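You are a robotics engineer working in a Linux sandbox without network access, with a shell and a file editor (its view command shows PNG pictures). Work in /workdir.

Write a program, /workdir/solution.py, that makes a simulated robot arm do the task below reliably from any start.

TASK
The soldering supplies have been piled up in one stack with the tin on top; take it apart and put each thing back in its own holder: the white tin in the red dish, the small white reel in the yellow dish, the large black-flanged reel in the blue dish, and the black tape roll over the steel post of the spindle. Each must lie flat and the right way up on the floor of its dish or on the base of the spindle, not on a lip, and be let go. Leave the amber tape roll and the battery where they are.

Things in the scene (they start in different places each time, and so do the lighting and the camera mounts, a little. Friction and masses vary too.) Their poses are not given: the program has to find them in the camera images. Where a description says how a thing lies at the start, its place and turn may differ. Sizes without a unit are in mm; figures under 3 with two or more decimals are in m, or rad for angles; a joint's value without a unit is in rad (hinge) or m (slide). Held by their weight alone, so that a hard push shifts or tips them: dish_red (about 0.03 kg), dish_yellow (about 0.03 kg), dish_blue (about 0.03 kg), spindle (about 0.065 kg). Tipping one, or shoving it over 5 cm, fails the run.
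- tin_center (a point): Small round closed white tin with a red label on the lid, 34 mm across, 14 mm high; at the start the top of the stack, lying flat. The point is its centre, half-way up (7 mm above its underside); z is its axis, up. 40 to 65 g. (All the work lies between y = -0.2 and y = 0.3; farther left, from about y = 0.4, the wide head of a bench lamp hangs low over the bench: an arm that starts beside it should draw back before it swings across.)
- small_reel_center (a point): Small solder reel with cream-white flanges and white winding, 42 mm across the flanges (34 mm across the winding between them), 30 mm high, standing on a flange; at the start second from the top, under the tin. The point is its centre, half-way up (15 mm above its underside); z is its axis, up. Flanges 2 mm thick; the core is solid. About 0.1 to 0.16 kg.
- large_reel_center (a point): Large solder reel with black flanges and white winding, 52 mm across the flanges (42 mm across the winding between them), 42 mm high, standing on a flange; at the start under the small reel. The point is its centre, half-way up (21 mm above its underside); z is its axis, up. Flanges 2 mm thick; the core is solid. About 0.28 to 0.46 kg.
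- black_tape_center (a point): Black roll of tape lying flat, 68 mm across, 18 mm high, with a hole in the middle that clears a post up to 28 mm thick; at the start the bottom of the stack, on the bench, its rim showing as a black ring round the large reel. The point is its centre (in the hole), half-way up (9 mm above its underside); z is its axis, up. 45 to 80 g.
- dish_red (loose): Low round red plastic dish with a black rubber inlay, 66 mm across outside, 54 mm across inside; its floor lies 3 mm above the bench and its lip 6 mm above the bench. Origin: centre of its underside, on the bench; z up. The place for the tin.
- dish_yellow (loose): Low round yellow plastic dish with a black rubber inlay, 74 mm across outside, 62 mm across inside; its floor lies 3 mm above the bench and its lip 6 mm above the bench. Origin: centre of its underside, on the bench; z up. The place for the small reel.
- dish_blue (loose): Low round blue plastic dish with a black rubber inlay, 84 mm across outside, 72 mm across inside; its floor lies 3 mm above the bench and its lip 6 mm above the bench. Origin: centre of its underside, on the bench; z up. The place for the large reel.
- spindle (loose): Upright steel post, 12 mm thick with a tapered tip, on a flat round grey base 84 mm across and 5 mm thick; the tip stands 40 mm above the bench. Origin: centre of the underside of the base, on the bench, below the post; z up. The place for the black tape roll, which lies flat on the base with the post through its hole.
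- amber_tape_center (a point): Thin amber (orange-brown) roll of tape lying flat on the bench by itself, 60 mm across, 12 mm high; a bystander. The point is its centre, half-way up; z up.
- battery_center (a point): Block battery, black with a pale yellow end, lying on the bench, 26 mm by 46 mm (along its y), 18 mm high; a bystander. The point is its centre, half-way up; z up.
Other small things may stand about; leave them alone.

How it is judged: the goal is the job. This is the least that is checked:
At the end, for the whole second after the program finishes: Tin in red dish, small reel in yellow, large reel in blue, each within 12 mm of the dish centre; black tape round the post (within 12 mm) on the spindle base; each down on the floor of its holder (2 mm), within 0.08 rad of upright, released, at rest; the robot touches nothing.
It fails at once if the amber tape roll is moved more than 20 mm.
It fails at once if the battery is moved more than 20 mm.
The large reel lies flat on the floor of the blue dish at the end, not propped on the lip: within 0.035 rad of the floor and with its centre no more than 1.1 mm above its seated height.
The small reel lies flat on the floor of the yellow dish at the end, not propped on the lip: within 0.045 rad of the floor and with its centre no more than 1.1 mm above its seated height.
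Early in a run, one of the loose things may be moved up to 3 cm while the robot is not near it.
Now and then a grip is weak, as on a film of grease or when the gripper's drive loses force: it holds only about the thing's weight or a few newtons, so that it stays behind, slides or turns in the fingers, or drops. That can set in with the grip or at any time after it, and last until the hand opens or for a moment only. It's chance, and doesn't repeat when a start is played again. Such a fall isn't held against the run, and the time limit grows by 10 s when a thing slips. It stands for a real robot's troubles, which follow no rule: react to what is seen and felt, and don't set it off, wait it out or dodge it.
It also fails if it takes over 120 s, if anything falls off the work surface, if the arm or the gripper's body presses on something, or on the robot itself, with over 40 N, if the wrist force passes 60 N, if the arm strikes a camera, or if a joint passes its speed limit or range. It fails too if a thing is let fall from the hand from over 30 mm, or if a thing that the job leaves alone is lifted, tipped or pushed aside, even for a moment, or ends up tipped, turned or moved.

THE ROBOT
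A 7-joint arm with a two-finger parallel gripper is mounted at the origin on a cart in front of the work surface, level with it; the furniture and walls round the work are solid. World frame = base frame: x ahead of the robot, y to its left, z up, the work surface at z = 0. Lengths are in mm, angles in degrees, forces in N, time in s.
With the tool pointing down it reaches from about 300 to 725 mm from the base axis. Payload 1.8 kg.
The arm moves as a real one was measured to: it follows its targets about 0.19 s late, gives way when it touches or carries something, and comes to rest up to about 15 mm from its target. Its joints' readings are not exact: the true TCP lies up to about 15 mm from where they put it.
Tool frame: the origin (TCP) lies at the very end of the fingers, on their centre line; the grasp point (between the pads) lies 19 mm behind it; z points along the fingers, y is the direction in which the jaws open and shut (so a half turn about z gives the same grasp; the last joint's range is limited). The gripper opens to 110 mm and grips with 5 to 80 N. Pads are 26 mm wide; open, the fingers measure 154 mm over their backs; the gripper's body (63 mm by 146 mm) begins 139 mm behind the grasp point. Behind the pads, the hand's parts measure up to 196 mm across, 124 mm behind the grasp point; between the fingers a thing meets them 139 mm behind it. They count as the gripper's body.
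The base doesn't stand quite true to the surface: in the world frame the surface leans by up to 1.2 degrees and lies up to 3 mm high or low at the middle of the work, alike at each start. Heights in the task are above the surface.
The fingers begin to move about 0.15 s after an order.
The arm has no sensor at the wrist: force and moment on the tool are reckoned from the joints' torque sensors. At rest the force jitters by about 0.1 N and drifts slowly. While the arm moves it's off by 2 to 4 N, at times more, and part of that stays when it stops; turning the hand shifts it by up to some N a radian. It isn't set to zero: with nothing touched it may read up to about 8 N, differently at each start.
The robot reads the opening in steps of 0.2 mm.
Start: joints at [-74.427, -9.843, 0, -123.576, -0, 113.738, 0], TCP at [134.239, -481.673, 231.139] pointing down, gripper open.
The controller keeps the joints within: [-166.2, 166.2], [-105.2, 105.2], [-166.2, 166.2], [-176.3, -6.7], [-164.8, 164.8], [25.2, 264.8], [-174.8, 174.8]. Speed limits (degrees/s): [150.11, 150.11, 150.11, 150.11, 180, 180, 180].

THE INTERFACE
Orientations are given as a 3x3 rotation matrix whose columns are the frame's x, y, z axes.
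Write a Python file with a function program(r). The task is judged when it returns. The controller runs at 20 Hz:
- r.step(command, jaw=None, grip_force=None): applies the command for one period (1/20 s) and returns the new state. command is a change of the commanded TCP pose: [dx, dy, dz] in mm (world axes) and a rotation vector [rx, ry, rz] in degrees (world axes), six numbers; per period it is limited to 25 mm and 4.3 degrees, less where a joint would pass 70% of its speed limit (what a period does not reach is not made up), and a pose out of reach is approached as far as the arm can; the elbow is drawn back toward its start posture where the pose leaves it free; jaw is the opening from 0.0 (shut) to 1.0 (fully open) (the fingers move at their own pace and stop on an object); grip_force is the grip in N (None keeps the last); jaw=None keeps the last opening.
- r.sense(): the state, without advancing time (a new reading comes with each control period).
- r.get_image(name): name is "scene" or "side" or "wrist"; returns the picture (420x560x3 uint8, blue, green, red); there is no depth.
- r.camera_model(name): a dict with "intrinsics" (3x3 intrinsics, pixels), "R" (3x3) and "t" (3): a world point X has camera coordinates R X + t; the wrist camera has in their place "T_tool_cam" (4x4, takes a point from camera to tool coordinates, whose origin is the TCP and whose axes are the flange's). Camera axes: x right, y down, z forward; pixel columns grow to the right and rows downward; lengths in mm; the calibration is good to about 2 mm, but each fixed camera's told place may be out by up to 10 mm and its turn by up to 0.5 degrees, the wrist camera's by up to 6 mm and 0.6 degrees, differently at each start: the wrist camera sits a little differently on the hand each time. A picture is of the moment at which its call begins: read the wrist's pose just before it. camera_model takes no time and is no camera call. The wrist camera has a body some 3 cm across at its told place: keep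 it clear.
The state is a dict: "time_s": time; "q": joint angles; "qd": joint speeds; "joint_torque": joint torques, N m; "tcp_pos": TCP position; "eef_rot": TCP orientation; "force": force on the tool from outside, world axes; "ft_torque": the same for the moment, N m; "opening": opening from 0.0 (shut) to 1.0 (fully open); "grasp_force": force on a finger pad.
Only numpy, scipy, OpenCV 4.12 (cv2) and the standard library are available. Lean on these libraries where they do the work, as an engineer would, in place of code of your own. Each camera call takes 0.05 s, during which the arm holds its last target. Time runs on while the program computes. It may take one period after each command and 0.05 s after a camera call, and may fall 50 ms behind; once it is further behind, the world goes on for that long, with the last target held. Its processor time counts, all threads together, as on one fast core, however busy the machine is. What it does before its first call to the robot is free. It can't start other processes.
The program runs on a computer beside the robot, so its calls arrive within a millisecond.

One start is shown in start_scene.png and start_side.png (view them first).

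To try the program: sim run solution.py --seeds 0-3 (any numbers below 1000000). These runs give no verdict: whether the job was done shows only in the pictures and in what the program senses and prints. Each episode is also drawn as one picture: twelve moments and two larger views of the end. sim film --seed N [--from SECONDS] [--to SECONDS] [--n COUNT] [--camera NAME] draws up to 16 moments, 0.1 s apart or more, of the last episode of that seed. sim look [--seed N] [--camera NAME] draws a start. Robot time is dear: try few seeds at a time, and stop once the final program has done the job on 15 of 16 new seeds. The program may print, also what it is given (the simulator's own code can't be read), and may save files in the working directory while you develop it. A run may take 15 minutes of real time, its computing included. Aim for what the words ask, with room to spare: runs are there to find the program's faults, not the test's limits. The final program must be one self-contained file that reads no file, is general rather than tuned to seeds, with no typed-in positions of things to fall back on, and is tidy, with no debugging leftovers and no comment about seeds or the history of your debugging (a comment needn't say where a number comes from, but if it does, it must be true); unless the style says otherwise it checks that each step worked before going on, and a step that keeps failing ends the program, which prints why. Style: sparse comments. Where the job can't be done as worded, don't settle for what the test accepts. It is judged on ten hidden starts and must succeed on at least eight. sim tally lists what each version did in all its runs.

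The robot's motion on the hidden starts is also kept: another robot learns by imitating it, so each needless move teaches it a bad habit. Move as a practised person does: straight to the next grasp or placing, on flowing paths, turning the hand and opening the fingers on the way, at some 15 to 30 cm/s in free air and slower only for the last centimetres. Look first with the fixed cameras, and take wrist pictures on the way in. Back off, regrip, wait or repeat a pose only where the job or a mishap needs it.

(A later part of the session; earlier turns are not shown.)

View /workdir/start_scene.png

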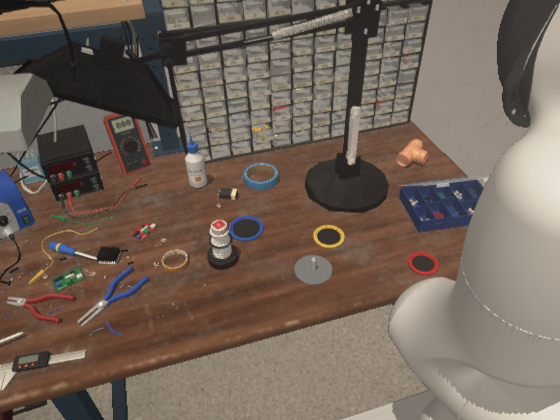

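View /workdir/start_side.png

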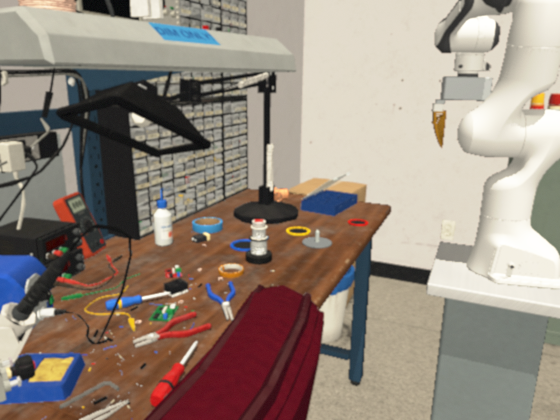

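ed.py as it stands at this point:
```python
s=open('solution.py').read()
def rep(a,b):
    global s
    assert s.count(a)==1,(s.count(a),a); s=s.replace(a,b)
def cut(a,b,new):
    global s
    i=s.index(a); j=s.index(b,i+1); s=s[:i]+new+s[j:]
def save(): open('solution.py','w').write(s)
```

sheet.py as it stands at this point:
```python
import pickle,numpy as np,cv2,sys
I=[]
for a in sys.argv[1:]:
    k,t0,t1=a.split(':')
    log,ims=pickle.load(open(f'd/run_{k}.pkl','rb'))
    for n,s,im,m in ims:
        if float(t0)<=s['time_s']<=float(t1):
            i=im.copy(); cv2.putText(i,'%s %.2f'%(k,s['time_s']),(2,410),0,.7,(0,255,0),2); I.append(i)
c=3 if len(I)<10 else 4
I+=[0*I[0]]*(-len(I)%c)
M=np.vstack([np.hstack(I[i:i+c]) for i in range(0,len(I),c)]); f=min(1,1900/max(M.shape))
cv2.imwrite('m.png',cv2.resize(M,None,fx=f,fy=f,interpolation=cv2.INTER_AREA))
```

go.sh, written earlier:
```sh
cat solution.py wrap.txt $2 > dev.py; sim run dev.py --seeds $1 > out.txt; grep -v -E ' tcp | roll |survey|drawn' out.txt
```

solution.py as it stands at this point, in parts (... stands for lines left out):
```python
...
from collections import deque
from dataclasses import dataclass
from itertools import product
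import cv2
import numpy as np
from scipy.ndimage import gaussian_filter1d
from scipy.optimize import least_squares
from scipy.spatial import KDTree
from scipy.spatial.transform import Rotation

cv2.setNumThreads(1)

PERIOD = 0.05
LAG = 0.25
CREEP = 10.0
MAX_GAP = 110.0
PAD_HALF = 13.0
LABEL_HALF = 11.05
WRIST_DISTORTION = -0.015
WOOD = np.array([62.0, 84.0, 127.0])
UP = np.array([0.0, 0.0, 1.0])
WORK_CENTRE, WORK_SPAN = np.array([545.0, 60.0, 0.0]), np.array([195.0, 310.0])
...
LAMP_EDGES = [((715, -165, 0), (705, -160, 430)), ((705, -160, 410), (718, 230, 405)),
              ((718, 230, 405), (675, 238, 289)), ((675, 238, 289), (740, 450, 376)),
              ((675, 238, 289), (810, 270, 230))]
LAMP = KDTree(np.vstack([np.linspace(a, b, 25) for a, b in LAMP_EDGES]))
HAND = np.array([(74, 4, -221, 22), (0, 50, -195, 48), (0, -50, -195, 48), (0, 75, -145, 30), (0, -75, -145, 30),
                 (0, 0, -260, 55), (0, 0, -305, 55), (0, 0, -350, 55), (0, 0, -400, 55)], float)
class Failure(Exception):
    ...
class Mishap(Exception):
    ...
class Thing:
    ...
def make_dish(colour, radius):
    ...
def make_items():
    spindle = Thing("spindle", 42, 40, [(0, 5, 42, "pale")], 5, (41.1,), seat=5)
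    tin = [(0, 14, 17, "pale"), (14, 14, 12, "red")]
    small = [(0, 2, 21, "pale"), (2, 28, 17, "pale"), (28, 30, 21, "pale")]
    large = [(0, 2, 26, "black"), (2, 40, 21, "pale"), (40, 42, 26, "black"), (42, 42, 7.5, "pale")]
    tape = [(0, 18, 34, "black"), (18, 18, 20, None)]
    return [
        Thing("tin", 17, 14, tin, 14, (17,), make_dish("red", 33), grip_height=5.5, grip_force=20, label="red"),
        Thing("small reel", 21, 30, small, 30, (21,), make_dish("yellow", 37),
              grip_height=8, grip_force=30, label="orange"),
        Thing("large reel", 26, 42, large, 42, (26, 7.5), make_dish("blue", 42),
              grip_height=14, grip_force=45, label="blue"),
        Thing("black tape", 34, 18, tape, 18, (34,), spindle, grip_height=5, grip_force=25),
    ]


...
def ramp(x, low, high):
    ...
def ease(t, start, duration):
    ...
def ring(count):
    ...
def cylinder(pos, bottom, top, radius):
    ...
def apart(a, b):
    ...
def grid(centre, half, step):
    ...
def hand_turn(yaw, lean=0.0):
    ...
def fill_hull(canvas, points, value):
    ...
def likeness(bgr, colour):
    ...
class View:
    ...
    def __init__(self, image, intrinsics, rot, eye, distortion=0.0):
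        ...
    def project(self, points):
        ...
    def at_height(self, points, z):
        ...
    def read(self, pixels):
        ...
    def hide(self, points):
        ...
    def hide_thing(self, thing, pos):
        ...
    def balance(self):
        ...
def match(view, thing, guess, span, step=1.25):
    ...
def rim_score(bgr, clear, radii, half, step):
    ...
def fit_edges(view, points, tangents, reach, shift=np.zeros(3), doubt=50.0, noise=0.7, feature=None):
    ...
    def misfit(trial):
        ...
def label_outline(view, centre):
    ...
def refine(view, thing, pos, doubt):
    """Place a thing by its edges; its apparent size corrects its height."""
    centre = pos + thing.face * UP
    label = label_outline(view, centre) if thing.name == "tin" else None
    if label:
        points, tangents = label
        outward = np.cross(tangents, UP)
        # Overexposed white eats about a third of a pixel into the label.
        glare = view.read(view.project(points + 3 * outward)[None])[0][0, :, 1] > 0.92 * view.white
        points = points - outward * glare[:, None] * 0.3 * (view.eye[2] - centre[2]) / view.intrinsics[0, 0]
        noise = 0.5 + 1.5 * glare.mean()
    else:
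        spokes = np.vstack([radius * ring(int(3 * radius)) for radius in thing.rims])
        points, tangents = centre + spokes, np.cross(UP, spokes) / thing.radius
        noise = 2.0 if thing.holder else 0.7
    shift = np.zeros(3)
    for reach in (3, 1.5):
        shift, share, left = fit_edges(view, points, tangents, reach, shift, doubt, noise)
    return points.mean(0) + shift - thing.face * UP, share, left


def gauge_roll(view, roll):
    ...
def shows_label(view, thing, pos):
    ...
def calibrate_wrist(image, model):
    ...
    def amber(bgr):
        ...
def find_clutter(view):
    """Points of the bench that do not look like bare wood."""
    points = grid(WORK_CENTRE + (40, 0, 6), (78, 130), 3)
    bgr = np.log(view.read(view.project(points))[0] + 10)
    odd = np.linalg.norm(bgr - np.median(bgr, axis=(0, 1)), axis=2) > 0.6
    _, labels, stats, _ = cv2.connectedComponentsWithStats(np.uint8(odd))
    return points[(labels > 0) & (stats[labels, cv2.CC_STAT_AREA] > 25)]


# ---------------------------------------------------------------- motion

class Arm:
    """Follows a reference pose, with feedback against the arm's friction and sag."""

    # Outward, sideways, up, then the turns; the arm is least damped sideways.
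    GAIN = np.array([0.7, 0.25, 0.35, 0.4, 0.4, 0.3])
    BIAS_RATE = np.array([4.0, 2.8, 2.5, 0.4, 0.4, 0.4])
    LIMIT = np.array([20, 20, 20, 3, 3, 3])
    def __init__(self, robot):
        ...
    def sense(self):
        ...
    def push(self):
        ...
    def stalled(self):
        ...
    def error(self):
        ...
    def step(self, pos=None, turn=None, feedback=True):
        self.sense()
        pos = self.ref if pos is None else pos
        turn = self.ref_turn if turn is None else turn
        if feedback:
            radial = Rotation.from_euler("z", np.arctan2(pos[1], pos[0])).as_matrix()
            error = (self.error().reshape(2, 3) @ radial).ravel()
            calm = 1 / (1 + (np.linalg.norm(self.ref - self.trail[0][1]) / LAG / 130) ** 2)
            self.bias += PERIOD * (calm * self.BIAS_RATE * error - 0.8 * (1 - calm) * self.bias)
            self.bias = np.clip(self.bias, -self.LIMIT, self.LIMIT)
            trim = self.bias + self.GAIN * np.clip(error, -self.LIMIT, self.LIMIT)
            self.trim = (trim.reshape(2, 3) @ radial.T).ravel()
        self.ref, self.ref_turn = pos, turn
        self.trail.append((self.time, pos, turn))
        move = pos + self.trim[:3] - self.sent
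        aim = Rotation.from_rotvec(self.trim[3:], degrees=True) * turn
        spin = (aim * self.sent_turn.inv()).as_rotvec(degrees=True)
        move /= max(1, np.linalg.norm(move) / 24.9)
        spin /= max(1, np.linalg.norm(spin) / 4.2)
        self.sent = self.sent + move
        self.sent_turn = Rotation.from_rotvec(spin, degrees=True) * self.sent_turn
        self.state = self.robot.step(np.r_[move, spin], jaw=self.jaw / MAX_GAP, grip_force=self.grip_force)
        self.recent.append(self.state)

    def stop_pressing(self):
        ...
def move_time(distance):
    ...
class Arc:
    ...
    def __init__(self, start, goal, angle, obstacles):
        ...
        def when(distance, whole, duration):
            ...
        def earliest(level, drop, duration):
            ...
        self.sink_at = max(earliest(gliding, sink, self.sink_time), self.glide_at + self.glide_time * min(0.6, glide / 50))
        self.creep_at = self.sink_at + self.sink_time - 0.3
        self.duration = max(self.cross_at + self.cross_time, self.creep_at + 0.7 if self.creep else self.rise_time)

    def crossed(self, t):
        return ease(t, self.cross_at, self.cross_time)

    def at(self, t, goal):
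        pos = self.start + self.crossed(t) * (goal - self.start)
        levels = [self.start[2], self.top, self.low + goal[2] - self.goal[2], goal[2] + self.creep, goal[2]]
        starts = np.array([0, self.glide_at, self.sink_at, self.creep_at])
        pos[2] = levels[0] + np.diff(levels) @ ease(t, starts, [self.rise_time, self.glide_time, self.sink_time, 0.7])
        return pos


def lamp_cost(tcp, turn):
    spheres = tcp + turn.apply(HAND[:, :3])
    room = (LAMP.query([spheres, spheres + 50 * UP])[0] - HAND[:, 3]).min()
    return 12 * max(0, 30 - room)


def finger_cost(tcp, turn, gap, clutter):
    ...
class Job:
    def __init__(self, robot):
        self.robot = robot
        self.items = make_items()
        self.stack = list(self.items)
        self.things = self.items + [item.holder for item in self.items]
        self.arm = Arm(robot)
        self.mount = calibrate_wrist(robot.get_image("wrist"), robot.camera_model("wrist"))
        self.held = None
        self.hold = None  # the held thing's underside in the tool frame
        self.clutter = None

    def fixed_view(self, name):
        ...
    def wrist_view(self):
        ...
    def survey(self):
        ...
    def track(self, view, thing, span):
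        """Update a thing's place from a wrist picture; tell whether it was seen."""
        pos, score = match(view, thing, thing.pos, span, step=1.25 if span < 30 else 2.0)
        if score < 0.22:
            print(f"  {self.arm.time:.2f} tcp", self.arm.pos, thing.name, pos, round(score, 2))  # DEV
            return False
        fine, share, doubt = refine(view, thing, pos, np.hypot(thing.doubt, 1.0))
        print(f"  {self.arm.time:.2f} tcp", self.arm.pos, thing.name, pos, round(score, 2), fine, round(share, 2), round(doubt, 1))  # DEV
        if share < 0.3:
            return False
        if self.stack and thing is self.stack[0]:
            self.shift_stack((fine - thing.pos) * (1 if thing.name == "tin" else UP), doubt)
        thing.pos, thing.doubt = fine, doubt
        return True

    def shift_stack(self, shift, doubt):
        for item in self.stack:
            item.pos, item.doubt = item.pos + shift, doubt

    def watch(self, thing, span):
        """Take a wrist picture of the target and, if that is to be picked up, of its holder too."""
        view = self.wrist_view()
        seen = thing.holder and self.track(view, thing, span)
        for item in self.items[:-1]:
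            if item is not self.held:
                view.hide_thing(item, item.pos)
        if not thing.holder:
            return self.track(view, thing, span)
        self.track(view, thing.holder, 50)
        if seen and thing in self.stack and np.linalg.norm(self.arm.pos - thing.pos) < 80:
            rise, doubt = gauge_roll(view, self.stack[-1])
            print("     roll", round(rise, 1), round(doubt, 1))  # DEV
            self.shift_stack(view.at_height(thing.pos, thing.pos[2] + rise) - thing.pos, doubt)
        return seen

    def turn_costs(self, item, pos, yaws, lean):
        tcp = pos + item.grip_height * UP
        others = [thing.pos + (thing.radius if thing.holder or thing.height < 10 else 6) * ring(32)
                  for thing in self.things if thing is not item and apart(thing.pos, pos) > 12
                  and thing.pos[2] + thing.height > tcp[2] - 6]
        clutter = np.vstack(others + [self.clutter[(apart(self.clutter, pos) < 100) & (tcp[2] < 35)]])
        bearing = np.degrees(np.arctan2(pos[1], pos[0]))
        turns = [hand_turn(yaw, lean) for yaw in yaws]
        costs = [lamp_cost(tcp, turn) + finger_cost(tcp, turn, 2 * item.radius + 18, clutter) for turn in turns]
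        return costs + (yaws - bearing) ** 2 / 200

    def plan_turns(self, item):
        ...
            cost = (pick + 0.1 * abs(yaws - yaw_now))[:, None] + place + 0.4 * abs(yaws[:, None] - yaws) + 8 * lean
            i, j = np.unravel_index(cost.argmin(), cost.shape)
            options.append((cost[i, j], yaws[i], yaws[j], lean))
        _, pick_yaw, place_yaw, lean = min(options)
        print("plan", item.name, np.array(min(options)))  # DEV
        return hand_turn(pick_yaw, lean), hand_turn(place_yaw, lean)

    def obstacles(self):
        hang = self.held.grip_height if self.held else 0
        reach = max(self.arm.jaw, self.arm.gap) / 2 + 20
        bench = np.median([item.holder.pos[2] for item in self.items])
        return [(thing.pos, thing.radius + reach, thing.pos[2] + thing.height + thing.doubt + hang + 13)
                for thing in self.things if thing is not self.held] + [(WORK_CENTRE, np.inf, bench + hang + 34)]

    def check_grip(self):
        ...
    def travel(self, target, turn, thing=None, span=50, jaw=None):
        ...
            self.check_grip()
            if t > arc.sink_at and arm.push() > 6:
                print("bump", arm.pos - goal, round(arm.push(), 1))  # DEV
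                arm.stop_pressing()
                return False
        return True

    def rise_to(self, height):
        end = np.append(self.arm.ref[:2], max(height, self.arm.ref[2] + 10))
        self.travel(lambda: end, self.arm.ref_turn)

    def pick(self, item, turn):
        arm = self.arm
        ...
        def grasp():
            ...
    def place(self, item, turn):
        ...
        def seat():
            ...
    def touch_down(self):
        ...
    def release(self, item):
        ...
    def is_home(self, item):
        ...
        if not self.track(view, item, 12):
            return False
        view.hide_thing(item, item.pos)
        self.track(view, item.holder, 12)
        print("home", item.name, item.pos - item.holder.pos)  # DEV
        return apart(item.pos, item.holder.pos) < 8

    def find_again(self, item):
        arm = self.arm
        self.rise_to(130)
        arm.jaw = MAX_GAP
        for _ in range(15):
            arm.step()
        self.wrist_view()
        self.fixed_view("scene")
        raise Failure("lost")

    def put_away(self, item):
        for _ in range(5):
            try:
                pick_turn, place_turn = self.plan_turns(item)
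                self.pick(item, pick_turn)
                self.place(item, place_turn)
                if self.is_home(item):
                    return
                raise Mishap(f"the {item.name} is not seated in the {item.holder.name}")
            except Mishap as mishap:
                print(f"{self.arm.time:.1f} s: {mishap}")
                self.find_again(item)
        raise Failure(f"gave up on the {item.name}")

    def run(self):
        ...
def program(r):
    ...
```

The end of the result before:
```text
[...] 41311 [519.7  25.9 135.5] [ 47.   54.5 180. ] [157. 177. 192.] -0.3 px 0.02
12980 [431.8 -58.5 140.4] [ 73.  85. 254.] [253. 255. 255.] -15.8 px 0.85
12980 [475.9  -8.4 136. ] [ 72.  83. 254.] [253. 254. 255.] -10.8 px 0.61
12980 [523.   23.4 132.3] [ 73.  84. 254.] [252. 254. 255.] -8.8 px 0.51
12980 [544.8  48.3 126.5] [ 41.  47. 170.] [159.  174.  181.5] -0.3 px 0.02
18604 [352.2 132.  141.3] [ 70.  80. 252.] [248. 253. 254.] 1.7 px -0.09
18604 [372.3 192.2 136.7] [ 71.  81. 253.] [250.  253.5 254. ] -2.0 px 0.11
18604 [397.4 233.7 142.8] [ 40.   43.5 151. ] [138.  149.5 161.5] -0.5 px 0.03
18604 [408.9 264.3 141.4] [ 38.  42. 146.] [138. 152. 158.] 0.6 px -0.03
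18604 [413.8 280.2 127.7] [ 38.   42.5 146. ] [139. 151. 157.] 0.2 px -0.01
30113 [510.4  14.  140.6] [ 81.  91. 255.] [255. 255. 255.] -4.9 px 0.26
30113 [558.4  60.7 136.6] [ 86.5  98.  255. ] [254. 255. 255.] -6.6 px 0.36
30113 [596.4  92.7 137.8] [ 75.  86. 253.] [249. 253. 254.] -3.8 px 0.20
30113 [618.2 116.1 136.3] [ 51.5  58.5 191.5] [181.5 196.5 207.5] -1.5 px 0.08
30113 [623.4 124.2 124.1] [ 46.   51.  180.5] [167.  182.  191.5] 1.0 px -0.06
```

```bash
cd /workdir; python3 - <<'E'
from ed import *
rep("[0.7, 0.25, 0.35, 0.4, 0.4, 0.3]","[0.85, 0.35, 0.3, 0.5, 0.5, 0.3]")
rep("[4.0, 2.8, 2.5, 0.4, 0.4, 0.4]","[3.7, 3.0, 2.2, 0.3, 0.3, 0.3]")
rep("LAG = 0.25","LAG = 0.26"); rep("/ LAG / 130)","/ LAG / 100)"); rep("0.8 * (1 - calm)","(1 - calm)")
rep("grip_height=5.5, grip_force=20","grip_height=6, grip_force=15");rep("grip_force=30,","grip_force=18,");rep("grip_height=14, grip_force=45","grip_height=16, grip_force=28");rep("grip_height=5, grip_force=25","grip_height=6, grip_force=20")
rep("noise = 0.5 + 1.5 * glare.mean()","noise = 0.5 + 3 * glare.mean()")
rep("        noise = 2.0 if thing.holder else 0.7","        noise = 2.0 if thing.holder else 1.0")
cut("    def at(self, t, goal)","def lamp_cost",'''    def at(self, t, goal, delay):
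        """The place at time t, for a goal that may have moved and a descent that is held back by delay."""
        pos = self.start + self.crossed(t) * (goal - self.start)
        levels = [self.start[2], self.top, self.low + goal[2] - self.goal[2], goal[2] + self.creep, goal[2]]
        starts = np.array([0, self.glide_at, self.sink_at + delay, self.creep_at + delay])
        pos[2] = levels[0] + np.diff(levels) @ ease(t, starts, [self.rise_time, self.glide_time, self.sink_time, 0.7])
        return pos


''')
rep("refine(view, thing, pos, np.hypot(thing.doubt, 1.0))","refine(view, thing, pos, np.hypot(thing.doubt, 1.0))\n        doubt = np.hypot(doubt, 0.02 * apart(fine, self.arm.pos))")
rep("if score < 0.22:","if score < 0.25:")
cut("    def watch(self","    def turn_costs",'''    def watch(self, thing, span):
        """Take a wrist picture of the target; on the way to a pick, look for an empty holder in it too."""
        view = self.wrist_view()
        seen = thing.holder and self.track(view, thing, span)
        for item in self.items[:-1]:
            if item is not self.held:
                view.hide_thing(item, item.pos)
        if not thing.holder:
            return self.track(view, thing, span)
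        if seen and len(self.stack) == len(self.items) and np.linalg.norm(self.arm.pos - thing.pos) < 70:
            rise, doubt = gauge_roll(view, self.stack[-1])
            print("     roll", round(rise, 1), round(doubt, 1))  # DEV
            self.shift_stack(view.at_height(thing.pos, thing.pos[2] + rise) - thing.pos, doubt)
        self.empty.rotate(-1)
        self.track(view, self.empty[0], 50)
        return seen

''')
rep("        self.arm = Arm(robot)\n","        self.empty = deque(item.holder for item in self.items)\n        self.arm = Arm(robot)\n")
cut("    def obstacles(self","    def rise_to",'''    def bench_level(self, pos):
        holders = np.array([item.holder.pos for item in self.items])
        doubts = np.array([item.holder.doubt for item in self.items])
        return np.average(holders[:, 2], weights=np.hypot(doubts, 0.03 * apart(holders, pos)) ** -2)

    def obstacles(self):
        arm = self.arm
        hang = self.held.grip_height if self.held else 0
        reach = max(arm.jaw, arm.gap) / 2 + 20
        found = [(arm.ref, np.inf, self.bench_level(arm.ref) + hang + 34)]
        for thing in self.things:
            if thing is self.held:
                # Lift straight at first, so that a thing that stays behind is not swept over.
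                found.append((thing.pos, 10, thing.pos[2] + thing.height + 4))
            else:
                found.append((thing.pos, thing.radius + reach, thing.pos[2] + thing.height + thing.doubt + hang + 13))
        return found

    def check_grip(self):
        if self.held and self.arm.gap < 2 * self.held.radius - 18:
            item, self.held = self.held, None
            item.pos = self.arm.pos + self.arm.turn.apply(self.hold)
            raise Mishap(f"the {item.name} slipped from the fingers")

    def travel(self, target, turn, thing=None, span=50, jaw=None):
        """Move to target(), which follows the thing as the wrist camera sees it. Returns False if stopped early."""
        arm = self.arm
        goal, first_turn = target(), arm.ref_turn
        spin = (turn * first_turn.inv()).as_rotvec()
        arc = Arc(arm.ref, goal, np.degrees(np.linalg.norm(spin)), self.obstacles())
        t, delay, pace, looked, seen = 0.0, 0.0, 1.0, -np.inf, not thing
        while t - delay < arc.duration - 0.1:
            if (thing and arm.time - looked > (0.29 if seen else 0.19) and apart(arm.pos, goal) < 170
                    and 0.4 < t < delay + arc.creep_at + 0.5):
                looked = arm.time
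                seen |= self.watch(thing, span)
                t += PERIOD / 2
            t += PERIOD
            if thing and t > arc.sink_at:
                astray = apart(target(), goal) + np.linalg.norm(arm.error()[:2])
                pace += 0.5 * (seen * np.interp(astray, (4, 9), (1, 0.25)) - pace)
                delay += PERIOD * (1 - pace)
                if delay > 2.5:
                    return False
            goal = goal + 0.3 * (target() - goal)
            if jaw and (arc.crossed(t) > 0.2 or arm.jaw < 10):
                arm.jaw = jaw
            arm.step(arc.at(t, goal, delay), Rotation.from_rotvec(spin * arc.crossed(t)) * first_turn)
            self.check_grip()
            if thing and t > arc.sink_at and arm.push() > 6:
                print("bump", arm.pos - goal, round(arm.push(), 1))  # DEV
                arm.stop_pressing()
                return False
        print("   delay", round(delay, 2))  # DEV
        return True

''')
cut("    def find_again","    def put_away",'''    def search(self, view, item, span):
        """Look for a lost thing, standing on the stack or on the bench; return its place or None."""
        others = [other for other in self.items if other is not item]
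        guesses = [(other.pos + other.height * UP, 25) for other in self.stack if other is not item][:1]
        guesses.append((np.append(item.pos[:2], self.bench_level(item.pos) + 1), span))
        for guess, reach in guesses:
            for other in others:
                if other.pos[2] + other.height > guess[2] + 5:
                    view.hide_thing(other, other.pos)
            pos, _ = match(view, item, guess, reach, step=2.0)
            pos, score = match(view, item, pos, 10)
            pos, share, _ = refine(view, item, pos, 3.0)
            print("search", guess, pos, round(score, 2), round(share, 2))  # DEV
            if score > 0.35 and share > 0.3 and (not item.label or shows_label(view, item, pos)):
                return pos
        return None

    def find_again(self, item):
        arm = self.arm
        if arm.jaw < 10:
            arm.jaw = 2 * item.radius + 20
        for _ in range(4):
            arm.step()
        for height in (item.pos[2] + item.height + 10, 150):
            self.rise_to(height)
            pos = self.search(self.wrist_view(), item, 150)
            if pos is not None:
                break
            arm.jaw = MAX_GAP
        else:
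            pos = self.search(self.fixed_view("scene"), item, 400)
        if pos is None:
            raise Failure(f"cannot find the {item.name} the right way up")
        item.pos, item.doubt = pos, 3.0

''')
save()
E
sed -i "s/|drawn'/|drawn|delay|peaks|printed'/; s/|peaks//" go.sh; sh go.sh 4-9; grep delay out.txt | awk '{printf $2" "}'
```

```text
seed 4: ran (26.63 s, 0.08 s of it while the program computed)
  peaks (forces smoothed over 0.04 s; joint_speed as a share of its limit): {'wrist_N': 5.04, 'joint_speed': 0.4}
    key 30113
    plan tin [12.4 30.  30.   0. ]
    grip 4.93 0 [-0.6  1.8  1. ] [626.2 125.   96. ] 30.9 15
    down 6.93 [-0.8 -0.5  3.8] [546.3 219.3   0.9] 1.8
    home tin [ 0.7 -1.5  6.2]
    plan small reel [ 3.5 15.  15.   0. ]
    grip 9.58 3 [-0.9 -0.3 -0.3] [626.6 125.3  64.8] 36.3 13
    down 12.38 [-1.  -0.7  0.4] [453.8 -34.6   6.6] 2.9
    home small reel [-2.1 -0.7  3. ]
    plan large reel [ 0.6 15.  15.   0. ]
    grip 15.18 0 [ 0.8 -0.1 -1.2] [625.5 126.3  21. ] 44.4 28
    down 18.18 [-1.  -0.3 -0.8] [445.2 213.3   3.5] 5.1
    home large reel [ 0.4 -1.4  3.1]
    plan black tape [3.6 0.  0.  0. ]
    grip 21.03 2 [ 0.1 -0.4 -0.5] [627.3 125.1   7.1] 64.2 21
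    down 24.23 [ 0.8  0.3 -1.7] [ 504.2 -163.7   13.4] 4.8
    home black tape [ 2.2 -0.   4.8]
seed 5: ran (26.03 s, 0.08 s of it while the program computed)
  peaks (forces smoothed over 0.04 s; joint_speed as a share of its limit): {'wrist_N': 5.11, 'joint_speed': 0.25}
    key 46659
    plan tin [  8.7 -15.  -15.    0. ]
    grip 4.48 0 [ 0.4 -0.7  0.6] [531.6  69.7  97.6] 30.9 15
    down 7.13 [0.1 0.3 1.8] [ 538.9 -189.4    9.6] 2.0
    home tin [-0.2  0.3  3.5]
    plan small reel [1.9 0.  0.  0. ]
    grip 9.78 0 [-0.5 -1.3  0.4] [531.4  69.1  67.3] 36.3 14
    down 11.98 [-0.6 -0.6  2.2] [509.2 -44.    6.6] 4.2
    home small reel [-2.7 -1.   2.5]
    plan large reel [63.9 30.  30.   4. ]
    grip 14.53 1 [-1.1 -0.2 -0.7] [532.   70.7  24.5] 44.4 28
    down 17.38 [ 0.2 -1.9  1.3] [585.4 282.1   2.7] 2.3
    home large reel [ 1.2 -2.4  3.2]
    plan black tape [9.7 0.  0.  0. ]
    grip 20.53 5 [ 1.1  0.1 -0.4] [530.8  70.4   6.6] 64.2 20
    down 23.63 [ 0.6 -0.9  0.1] [443.  311.1   3.5] 2.9
    home black tape [ 0.6 -1.1  5.1]
seed 6: ran (27.48 s, 0.08 s of it while the program computed)
  peaks (forces smoothed over 0.04 s; joint_speed as a share of its limit): {'wrist_N': 5.62, 'joint_speed': 0.49}
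    key 54146
    plan tin [119.6 -30.  -60.    4. ]
    grip 5.08 2 [-1.5  0.9  1.9] [576.1 157.2  98. ] 30.9 15
    down 7.38 [ 1.3 -1.   4.8] [590.  248.2   1.5] 1.9
    home tin [0.8 0.6 3.7]
    plan small reel [  9.4 -15.  -15.    0. ]
    grip 10.18 1 [ 1.   1.3 -0.4] [577.3 157.5  65.8] 36.3 14
    down 13.28 [-0.1  0.1 -0.6] [ 431.2 -183.6   11.5] 4.5
    home small reel [-0.6  0.6  3.3]
    plan large reel [ 3. 15. 15.  0.]
    grip 16.78 0 [ 0.6  0.6 -0.6] [576.5 158.4  22.7] 44.4 28
    down 19.03 [-0.3 -0.4  1.4] [451.3 117.7   4.6] 1.9
    home large reel [ 0.1 -1.5  3.1]
    plan black tape [36.2 30.  30.   0. ]
    grip 21.83 6 [0.6 0.2 0. ] [577.2 158.3   6.6] 64.2 21
    down 25.08 [ 0.5  0.1 -1.9] [554.8 -50.7  11.3] 9.8
    home black tape [ 1.4 -0.3  6. ]
seed 7: ran (23.88 s, 0.08 s of it while the program computed)
  peaks (forces smoothed over 0.04 s; joint_speed as a share of its limit): {'wrist_N': 9.63, 'joint_speed': 0.31}
    key 20786
    plan tin [10.9 15.  15.   0. ]
    grip 4.18 0 [0.4 0.1 0.4] [577.  -20.5  99.6] 30.9 15
    down 6.53 [0.1 0.8 2.8] [482.2 230.6   1.9] 1.6
    home tin [0.  0.3 5. ]
    plan small reel [ 1.5 15.  15.   0. ]
    grip 9.43 0 [-0.   0.1 -1.1] [577.  -18.4  69.2] 31.1 23
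    bump [-0.9  0.4  9.6] 10.8
    down 11.33 [-0.9  0.3 12.4] [552.2 133.5   4.1] 10.8
    home small reel [-5.7 -1.   2.7]
    plan large reel [1.6 0.  0.  0. ]
    grip 14.18 2 [-1.6  0.1 -1.7] [575.1 -18.7  27.4] 39.0 28
    down 16.28 [-2.5  0.7  4.9] [461.2 -25.3   8. ] 4.5
    home large reel [-4.2  0.8  3. ]
    plan black tape [255.7 -15.    0.    8. ]
    grip 18.98 5 [ 0.2 -0.3  0. ] [575.4 -17.5   9.8] 63.0 23
    down 21.48 [ 0.3 -0.3  2.5] [691.2 107.4   5.6] 1.7
    home black tape [ 0.7 -0.9  5.5]
seed 8: ran (31.44 s, 0.09 s of it while the program computed)
  peaks (forces smoothed over 0.04 s; joint_speed as a share of its limit): {'wrist_N': 5.59, 'joint_speed': 0.26}
    key 18750
    plan tin [11.4 15.  15.   0. ]
    grip 5.34 0 [-0.2  0.4  1.2] [474.2 313.2  94.3] 30.9 15
    down 8.14 [ 0.1  0.7 -0. ] [450.5  27.4   7.9] 1.8
    home tin [0.4 0.7 3.2]
    plan small reel [ 1.8 15.  15.   0. ]
    grip 11.54 8 [-1.   0.9  0.2] [473.6 313.9  62.1] 35.6 18
    down 14.44 [ 0.8 -0.1 -1. ] [535.7  94.5   5.3] 5.6
    home small reel [ 0.9 -0.1  2.7]
    plan large reel [ 6.8 15.  15.   0. ]
    grip 17.34 0 [ 0.1 -0.5  0.1] [472.3 313.7  20.6] 44.4 28
    down 21.29 [ 0.6  0.4 -2.2] [ 473.4 -150.6   11. ] 6.0
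    home large reel [0.7 0.4 2.6]
    plan black tape [ 3.5 15.  15.   0. ]
    grip 25.19 0 [-0.1  0.2 -0.7] [472.5 313.7   2.1] 64.4 20
    down 29.04 [ 0.3 -0.1 -4. ] [528.7 -45.5  10.8] 2.1
    home black tape [ 2.6 -0.3  4.9]
seed 9: ran (24.88 s, 0.08 s of it while the program computed)
  peaks (forces smoothed over 0.04 s; joint_speed as a share of its limit): {'wrist_N': 5.35, 'joint_speed': 0.27}
    key 33209
    plan tin [10.9 15.  15.   0. ]
    grip 4.58 0 [ 0.5 -1.   1.5] [522.7 108.5  95.7] 30.9 15
    down 6.83 [0.9 1.  3.8] [434.4 284.4  -1.2] 1.6
    home tin [0.1 0.4 3.9]
    plan small reel [2.7 0.  0.  0. ]
    grip 9.63 1 [-1.3  0.6 -0.9] [525.8 109.   66.8] 30.9 22
    down 12.08 [-0.4 -0.3  1. ] [448.8 -76.3   9.2] 1.8
    home small reel [-0.6 -0.6  3.5]
    plan large reel [0.7 0.  0.  0. ]
    grip 14.78 0 [-1.5 -0.7 -0.8] [524.1 108.3  22.3] 39.3 28
    down 17.28 [ 0.3  0.  -1.1] [520.2  -0.    7.2] 2.7
    home large reel [ 0.5 -0.3  2.6]
    plan black tape [75.5  0.   0.   4. ]
    grip 20.03 4 [ 0.4 -0.1 -0.2] [525.8 109.7   5.9] 63.2 23
    down 22.48 [ 0.2 -0.7  0.4] [609.6 196.3   4.3] 4.7
    home black tape [ 1.4 -0.9  5. ]
6 run
0.03 0.05 0.16 0.35 0.08 0.38 0.15 0.07 0.0 0.06 0.19 0.03 0.15 0.1 0.31 0.23 0.13 0.0 0.05 0.29 0.22 0.0 0.09 0.05 0.08 0.41 0.0 0.04 0.08 0.13 0.24 0.32 0.14 0.08 0.0 0.03 0.11 0.13 0.28 0.18 0.03 0.08 0.23 0.0 0.01 0.18 0.2 0.07 0.02 0.22 0.2 0.1 0.0
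```

```bash
cd /workdir; grep drawn out.txt | head -4; cp $(grep 'seed 7 drawn' out.txt | awk '{print $NF}') m2.png; cat > tr.py <<'E'
import pickle,numpy as np,sys
np.set_printoptions(precision=1,suppress=True,linewidth=200)
for a in sys.argv[1:]:
    k,t0,t1=a.split(':'); print(k)
    log,ims=pickle.load(open(f'd/run_{k}.pkl','rb')); c=ims[0][1]['tcp_pos'].copy()
    for d,j,s in log:
        c=c+d[:3]
        if float(t0)<=s['time_s']<=float(t1): print('%.2f'%s['time_s'],c,s['tcp_pos'],s['force'],'%.1f'%(s['opening']*110),round(s['grasp_force'],1))
E
python3 tr.py 54146:6.7:7.7 20786:9.2:11.7 33209:9.4:10.2; python3 sheet.py 20786:8.8:11.7 20786:15:16.7
```

View /workdir/m2.png

View /workdir/m.png

```text
seed 4 drawn, picture: /workdir/pics/film_29_4.png
seed 5 drawn, picture: /workdir/pics/film_29_5.png
seed 6 drawn, picture: /workdir/pics/film_29_6.png
seed 7 drawn, picture: /workdir/pics/film_29_7.png
54146
6.73 [596.  246.7  24.3] [593.9 246.7  57.9] [-1.9  5.8  1.8] 30.9 15.0
6.83 [595.8 246.2  19. ] [592.2 247.7  42.3] [-2.1  6.1 -0.4] 30.9 15.0
6.88 [596.1 246.2  17.6] [590.8 247.6  34.2] [-2.5  5.9 -0.2] 30.9 15.0
6.93 [597.  246.4  16.6] [589.7 247.3  27. ] [-2.1  5.8 -0.2] 30.9 15.0
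6.98 [598.  246.6  15.8] [589.1 247.   21. ] [-2.3  5.7 -0.6] 30.9 15.0
7.03 [598.8 246.8  15.7] [589.  246.7  16.6] [-3.6  5.9  0. ] 30.9 15.0
7.13 [598.8 247.1  15.8] [590.1 246.4  13.9] [-4.1  5.5  1.5] 30.9 15.0
7.18 [598.3 247.   15.2] [591.  246.6  14. ] [-4.1  5.3  0.4] 30.9 15.0
7.23 [597.5 246.8  14.2] [591.4 246.4  14. ] [-4.2  5.3  0.8] 30.9 15.0
7.28 [597.1 246.8  13.2] [591.8 246.2  14. ] [-4.1  5.4  0.6] 30.9 15.0
7.33 [596.7 246.9  12.1] [592.  245.9  14. ] [-4.3  5.9  1.7] 30.9 15.0
7.38 [596.4 247.1  11.1] [592.2 245.7  13.9] [-4.5  5.5  2.4] 30.9 15.0
7.43 [596.4 247.1  11.9] [592.4 245.7  13.9] [-4.6  5.7  3.1] 30.9 15.0
7.48 [596.4 247.1  11.9] [592.5 245.7  13.9] [-4.9  5.3  3.8] 30.9 15.0
7.53 [596.4 247.1  11.9] [592.6 245.7  13.8] [-5.   5.3  4.7] 30.9 15.0
7.58 [596.4 247.1  11.9] [592.8 245.7  13.7] [-4.2  5.4  1.1] 39.3 0.0
7.63 [596.4 247.1  11.9] [592.9 245.4  13.5] [-3.8  5.5  1.5] 44.9 0.0
20786
9.23 [582.3 -13.3  78.7] [576.5 -19.4  78.1] [-1.7 -2.1  0.5] 62.0 0.0
9.28 [582.3 -13.3  78.6] [576.7 -19.1  78.1] [-1.8 -2.3  0.6] 62.0 0.0
9.33 [582.2 -13.3  78.4] [576.8 -18.9  78.2] [-2.  -2.4  0.3] 52.8 0.0
9.38 [582.1 -13.3  78.2] [576.9 -18.6  78.2] [-2.3 -2.5 -0.2] 36.3 6.2
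9.43 [582.1 -13.3  78.2] [577.  -18.4  78.2] [-2.4 -2.9  1.2] 31.1 22.9
9.48 [581.9 -13.4  79.1] [577.2 -18.4  78.3] [-2.8 -2.7  2.2] 31.1 23.2
9.53 [581.8 -13.4  82. ] [577.2 -18.4  78.3] [-2.9 -2.6  2. ] 31.1 23.2
9.58 [581.8 -13.5  86.4] [577.2 -18.4  78.3] [-2.7 -2.9  2.5] 30.6 28.6
9.63 [581.7 -13.5  91.8] [577.3 -18.5  78.4] [-2.4 -2.   0.6] 34.8 3.8
9.68 [581.5 -13.3  97.4] [577.6 -18.4  78.6] [-2.7 -2.4 -0.3] 36.0 4.1
9.73 [580.8 -11.5 102.8] [578.4 -18.3  79.3] [-3.5 -2.7 -1.2] 36.0 4.0
9.78 [579.2  -7.6 107.4] [579.8 -18.2  80.9] [-3.2 -2.4 -2.1] 36.0 4.1
9.83 [576.5  -1.9 110.7] [581.3 -18.   83.6] [-2.6 -3.2 -2.1] 36.0 4.1
9.88 [573.4   5.5 112.1] [582.3 -17.1  87.2] [-1.7 -3.9 -1.7] 36.0 4.1
9.98 [569.1  19.2 110.3] [581.9 -12.1  95.2] [-1.6 -3.5 -1.6] 30.4 17.9
10.03 [566.6  30.1 106.1] [581.2  -8.1  98.9] [-1.  -3.7 -0.6] 30.4 17.9
10.08 [564.1  42.3 100. ] [580.5  -2.9 101.9] [-1.4 -4.7  0.1] 30.4 17.9
10.13 [561.3  55.2  92.4] [580.    4.3 103.6] [-1.2 -4.7  0.3] 30.4 17.9
10.18 [558.3  67.6  84. ] [578.4  13.7 103.3] [-1.5 -5.7 -0. ] 30.4 17.9
10.28 [556.5  84.3  72.1] [570.7  38.3  96.9] [-0.7 -3.1 -0.2] 30.4 17.9
10.33 [556.3  95.1  65.3] [566.   51.3  92.1] [-1.1 -4.3 -0.2] 30.4 17.9
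10.38 [556.7 105.1  59.6] [562.1  63.8  86.7] [-2.5 -4.   0.3] 30.4 17.9
10.43 [556.7 114.1  55.5] [559.   76.2  80.6] [-1.8 -2.4  0.1] 30.4 17.9
10.48 [556.3 120.6  53.9] [556.5  88.1  74. ] [-2.1 -1.7  0.1] 30.4 17.9
10.58 [556.  127.4  53.1] [552.4 109.4  61.5] [-1.9 -1.6 -1.2] 30.4 17.9
10.63 [556.  130.2  52.6] [550.9 117.6  56.7] [-0.9 -2.2 -1. ] 30.4 17.9
10.68 [556.3 131.1  52.1] [549.7 123.7  53. ] [-0.8 -2.4 -0.4] 30.4 17.9
10.73 [556.9 131.3  51.3] [548.8 128.2  50.5] [-1.5 -3.2 -0.9] 30.4 17.9
10.78 [557.8 130.9  50.1] [548.2 131.1  49. ] [-1.7 -3.5 -0.2] 30.4 17.9
10.88 [558.4 131.9  45.8] [548.4 133.4  48. ] [-1.8 -3.3  0.2] 30.4 17.9
10.93 [558.7 132.3  42.4] [548.8 133.4  48. ] [-1.5 -3.5  0.5] 30.4 17.9
10.98 [558.9 132.3  37.7] [549.4 133.3  47.9] [-1.8 -3.3  0.6] 30.4 17.9
11.03 [558.8 132.3  32.7] [550.  133.4  47.2] [-1.7 -2.9  0.7] 30.4 17.9
11.08 [558.5 132.3  28.4] [550.6 133.5  45.7] [-1.7 -2.7  1. ] 30.4 17.9
11.18 [557.5 132.2  25.2] [551.5 133.8  39.8] [-1.  -2.7  1.2] 30.4 17.9
11.23 [557.2 132.1  23.6] [551.5 133.8  36. ] [-1.3 -2.5  0.7] 30.4 17.9
11.28 [557.2 132.1  22. ] [551.4 133.8  32.1] [-0.8 -3.1  0.2] 30.4 17.9
11.33 [557.4 132.1  20.6] [551.2 133.7  28.6] [-3.  -1.6 11.4] 30.4 18.1
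11.38 [557.4 132.1  26.6] [551.2 134.2  27.8] [-3.3 -5.4 11. ] 30.4 18.2
11.43 [557.4 132.1  26.6] [551.6 134.3  28.2] [-1.7 -4.6  7. ] 30.4 18.1
11.48 [557.4 132.1  26.6] [551.8 134.3  28.3] [-1.4 -4.4  5.8] 30.4 18.1
11.53 [557.4 132.1  26.6] [551.9 134.4  28.4] [-0.  -4.2  0.9] 39.5 0.1
11.58 [557.4 132.1  26.6] [551.9 134.3  28.2] [-0.  -4.5  0.9] 50.1 0.0
11.63 [557.4 132.1  26.6] [551.9 134.1  28.1] [ 0.1 -4.5  1. ] 54.1 0.0
33209
9.43 [526.5 115.7  75.1] [526.8 107.9  75.6] [-3.3  1.3 -1.4] 62.0 0.0
9.48 [526.3 115.8  75. ] [527.  108.   75.6] [-3.2  1.2 -1.2] 62.0 0.0
9.53 [525.9 115.9  74.7] [527.1 108.1  75.7] [-3.2  1.1 -1.3] 52.8 0.0
9.58 [525.6 116.   74.5] [527.1 108.3  75.7] [-3.4  0.8 -1.6] 36.3 6.1
9.63 [525.6 116.   74.5] [527.2 108.4  75.7] [-3.8  0.5  1.5] 30.9 22.1
9.68 [525.3 116.   75.4] [527.2 108.4  75.8] [-4.1  0.3  1.6] 30.9 22.3
9.73 [525.  116.1  78.3] [527.2 108.4  75.8] [-4.   0.3  1.5] 30.9 22.3
9.78 [524.8 116.1  82.7] [527.2 108.4  75.8] [-4.4 -0.4  4.7] 30.6 27.2
9.83 [524.6 116.2  88.1] [527.4 108.4  76.3] [-3.6  0.8 -1.4] 34.1 8.7
9.88 [524.1 116.   93.6] [527.5 108.7  76.5] [-3.   0.8 -1.4] 35.1 6.0
9.93 [523.3 114.3  99. ] [527.8 109.1  77.3] [-3.4  1.3 -3. ] 34.8 6.4
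9.98 [521.4 110.6 103.7] [528.4 109.5  78.8] [-3.4  1.7 -5.3] 31.4 21.5
10.03 [518.5 105.  107.1] [529.  109.7  80.9] [-3.1  1.1 -6.3] 30.9 24.3
10.08 [514.9  97.7 108.9] [528.9 109.5  83.7] [-3.   1.5 -6.3] 30.6 24.3
10.13 [511.2  89.1 109.1] [528.2 108.7  87.1] [-3.   2.2 -5.9] 30.6 24.3
10.18 [507.   78.9 107.6] [527.3 106.5  91.1] [-2.3  3.4 -4.9] 30.6 24.3
```

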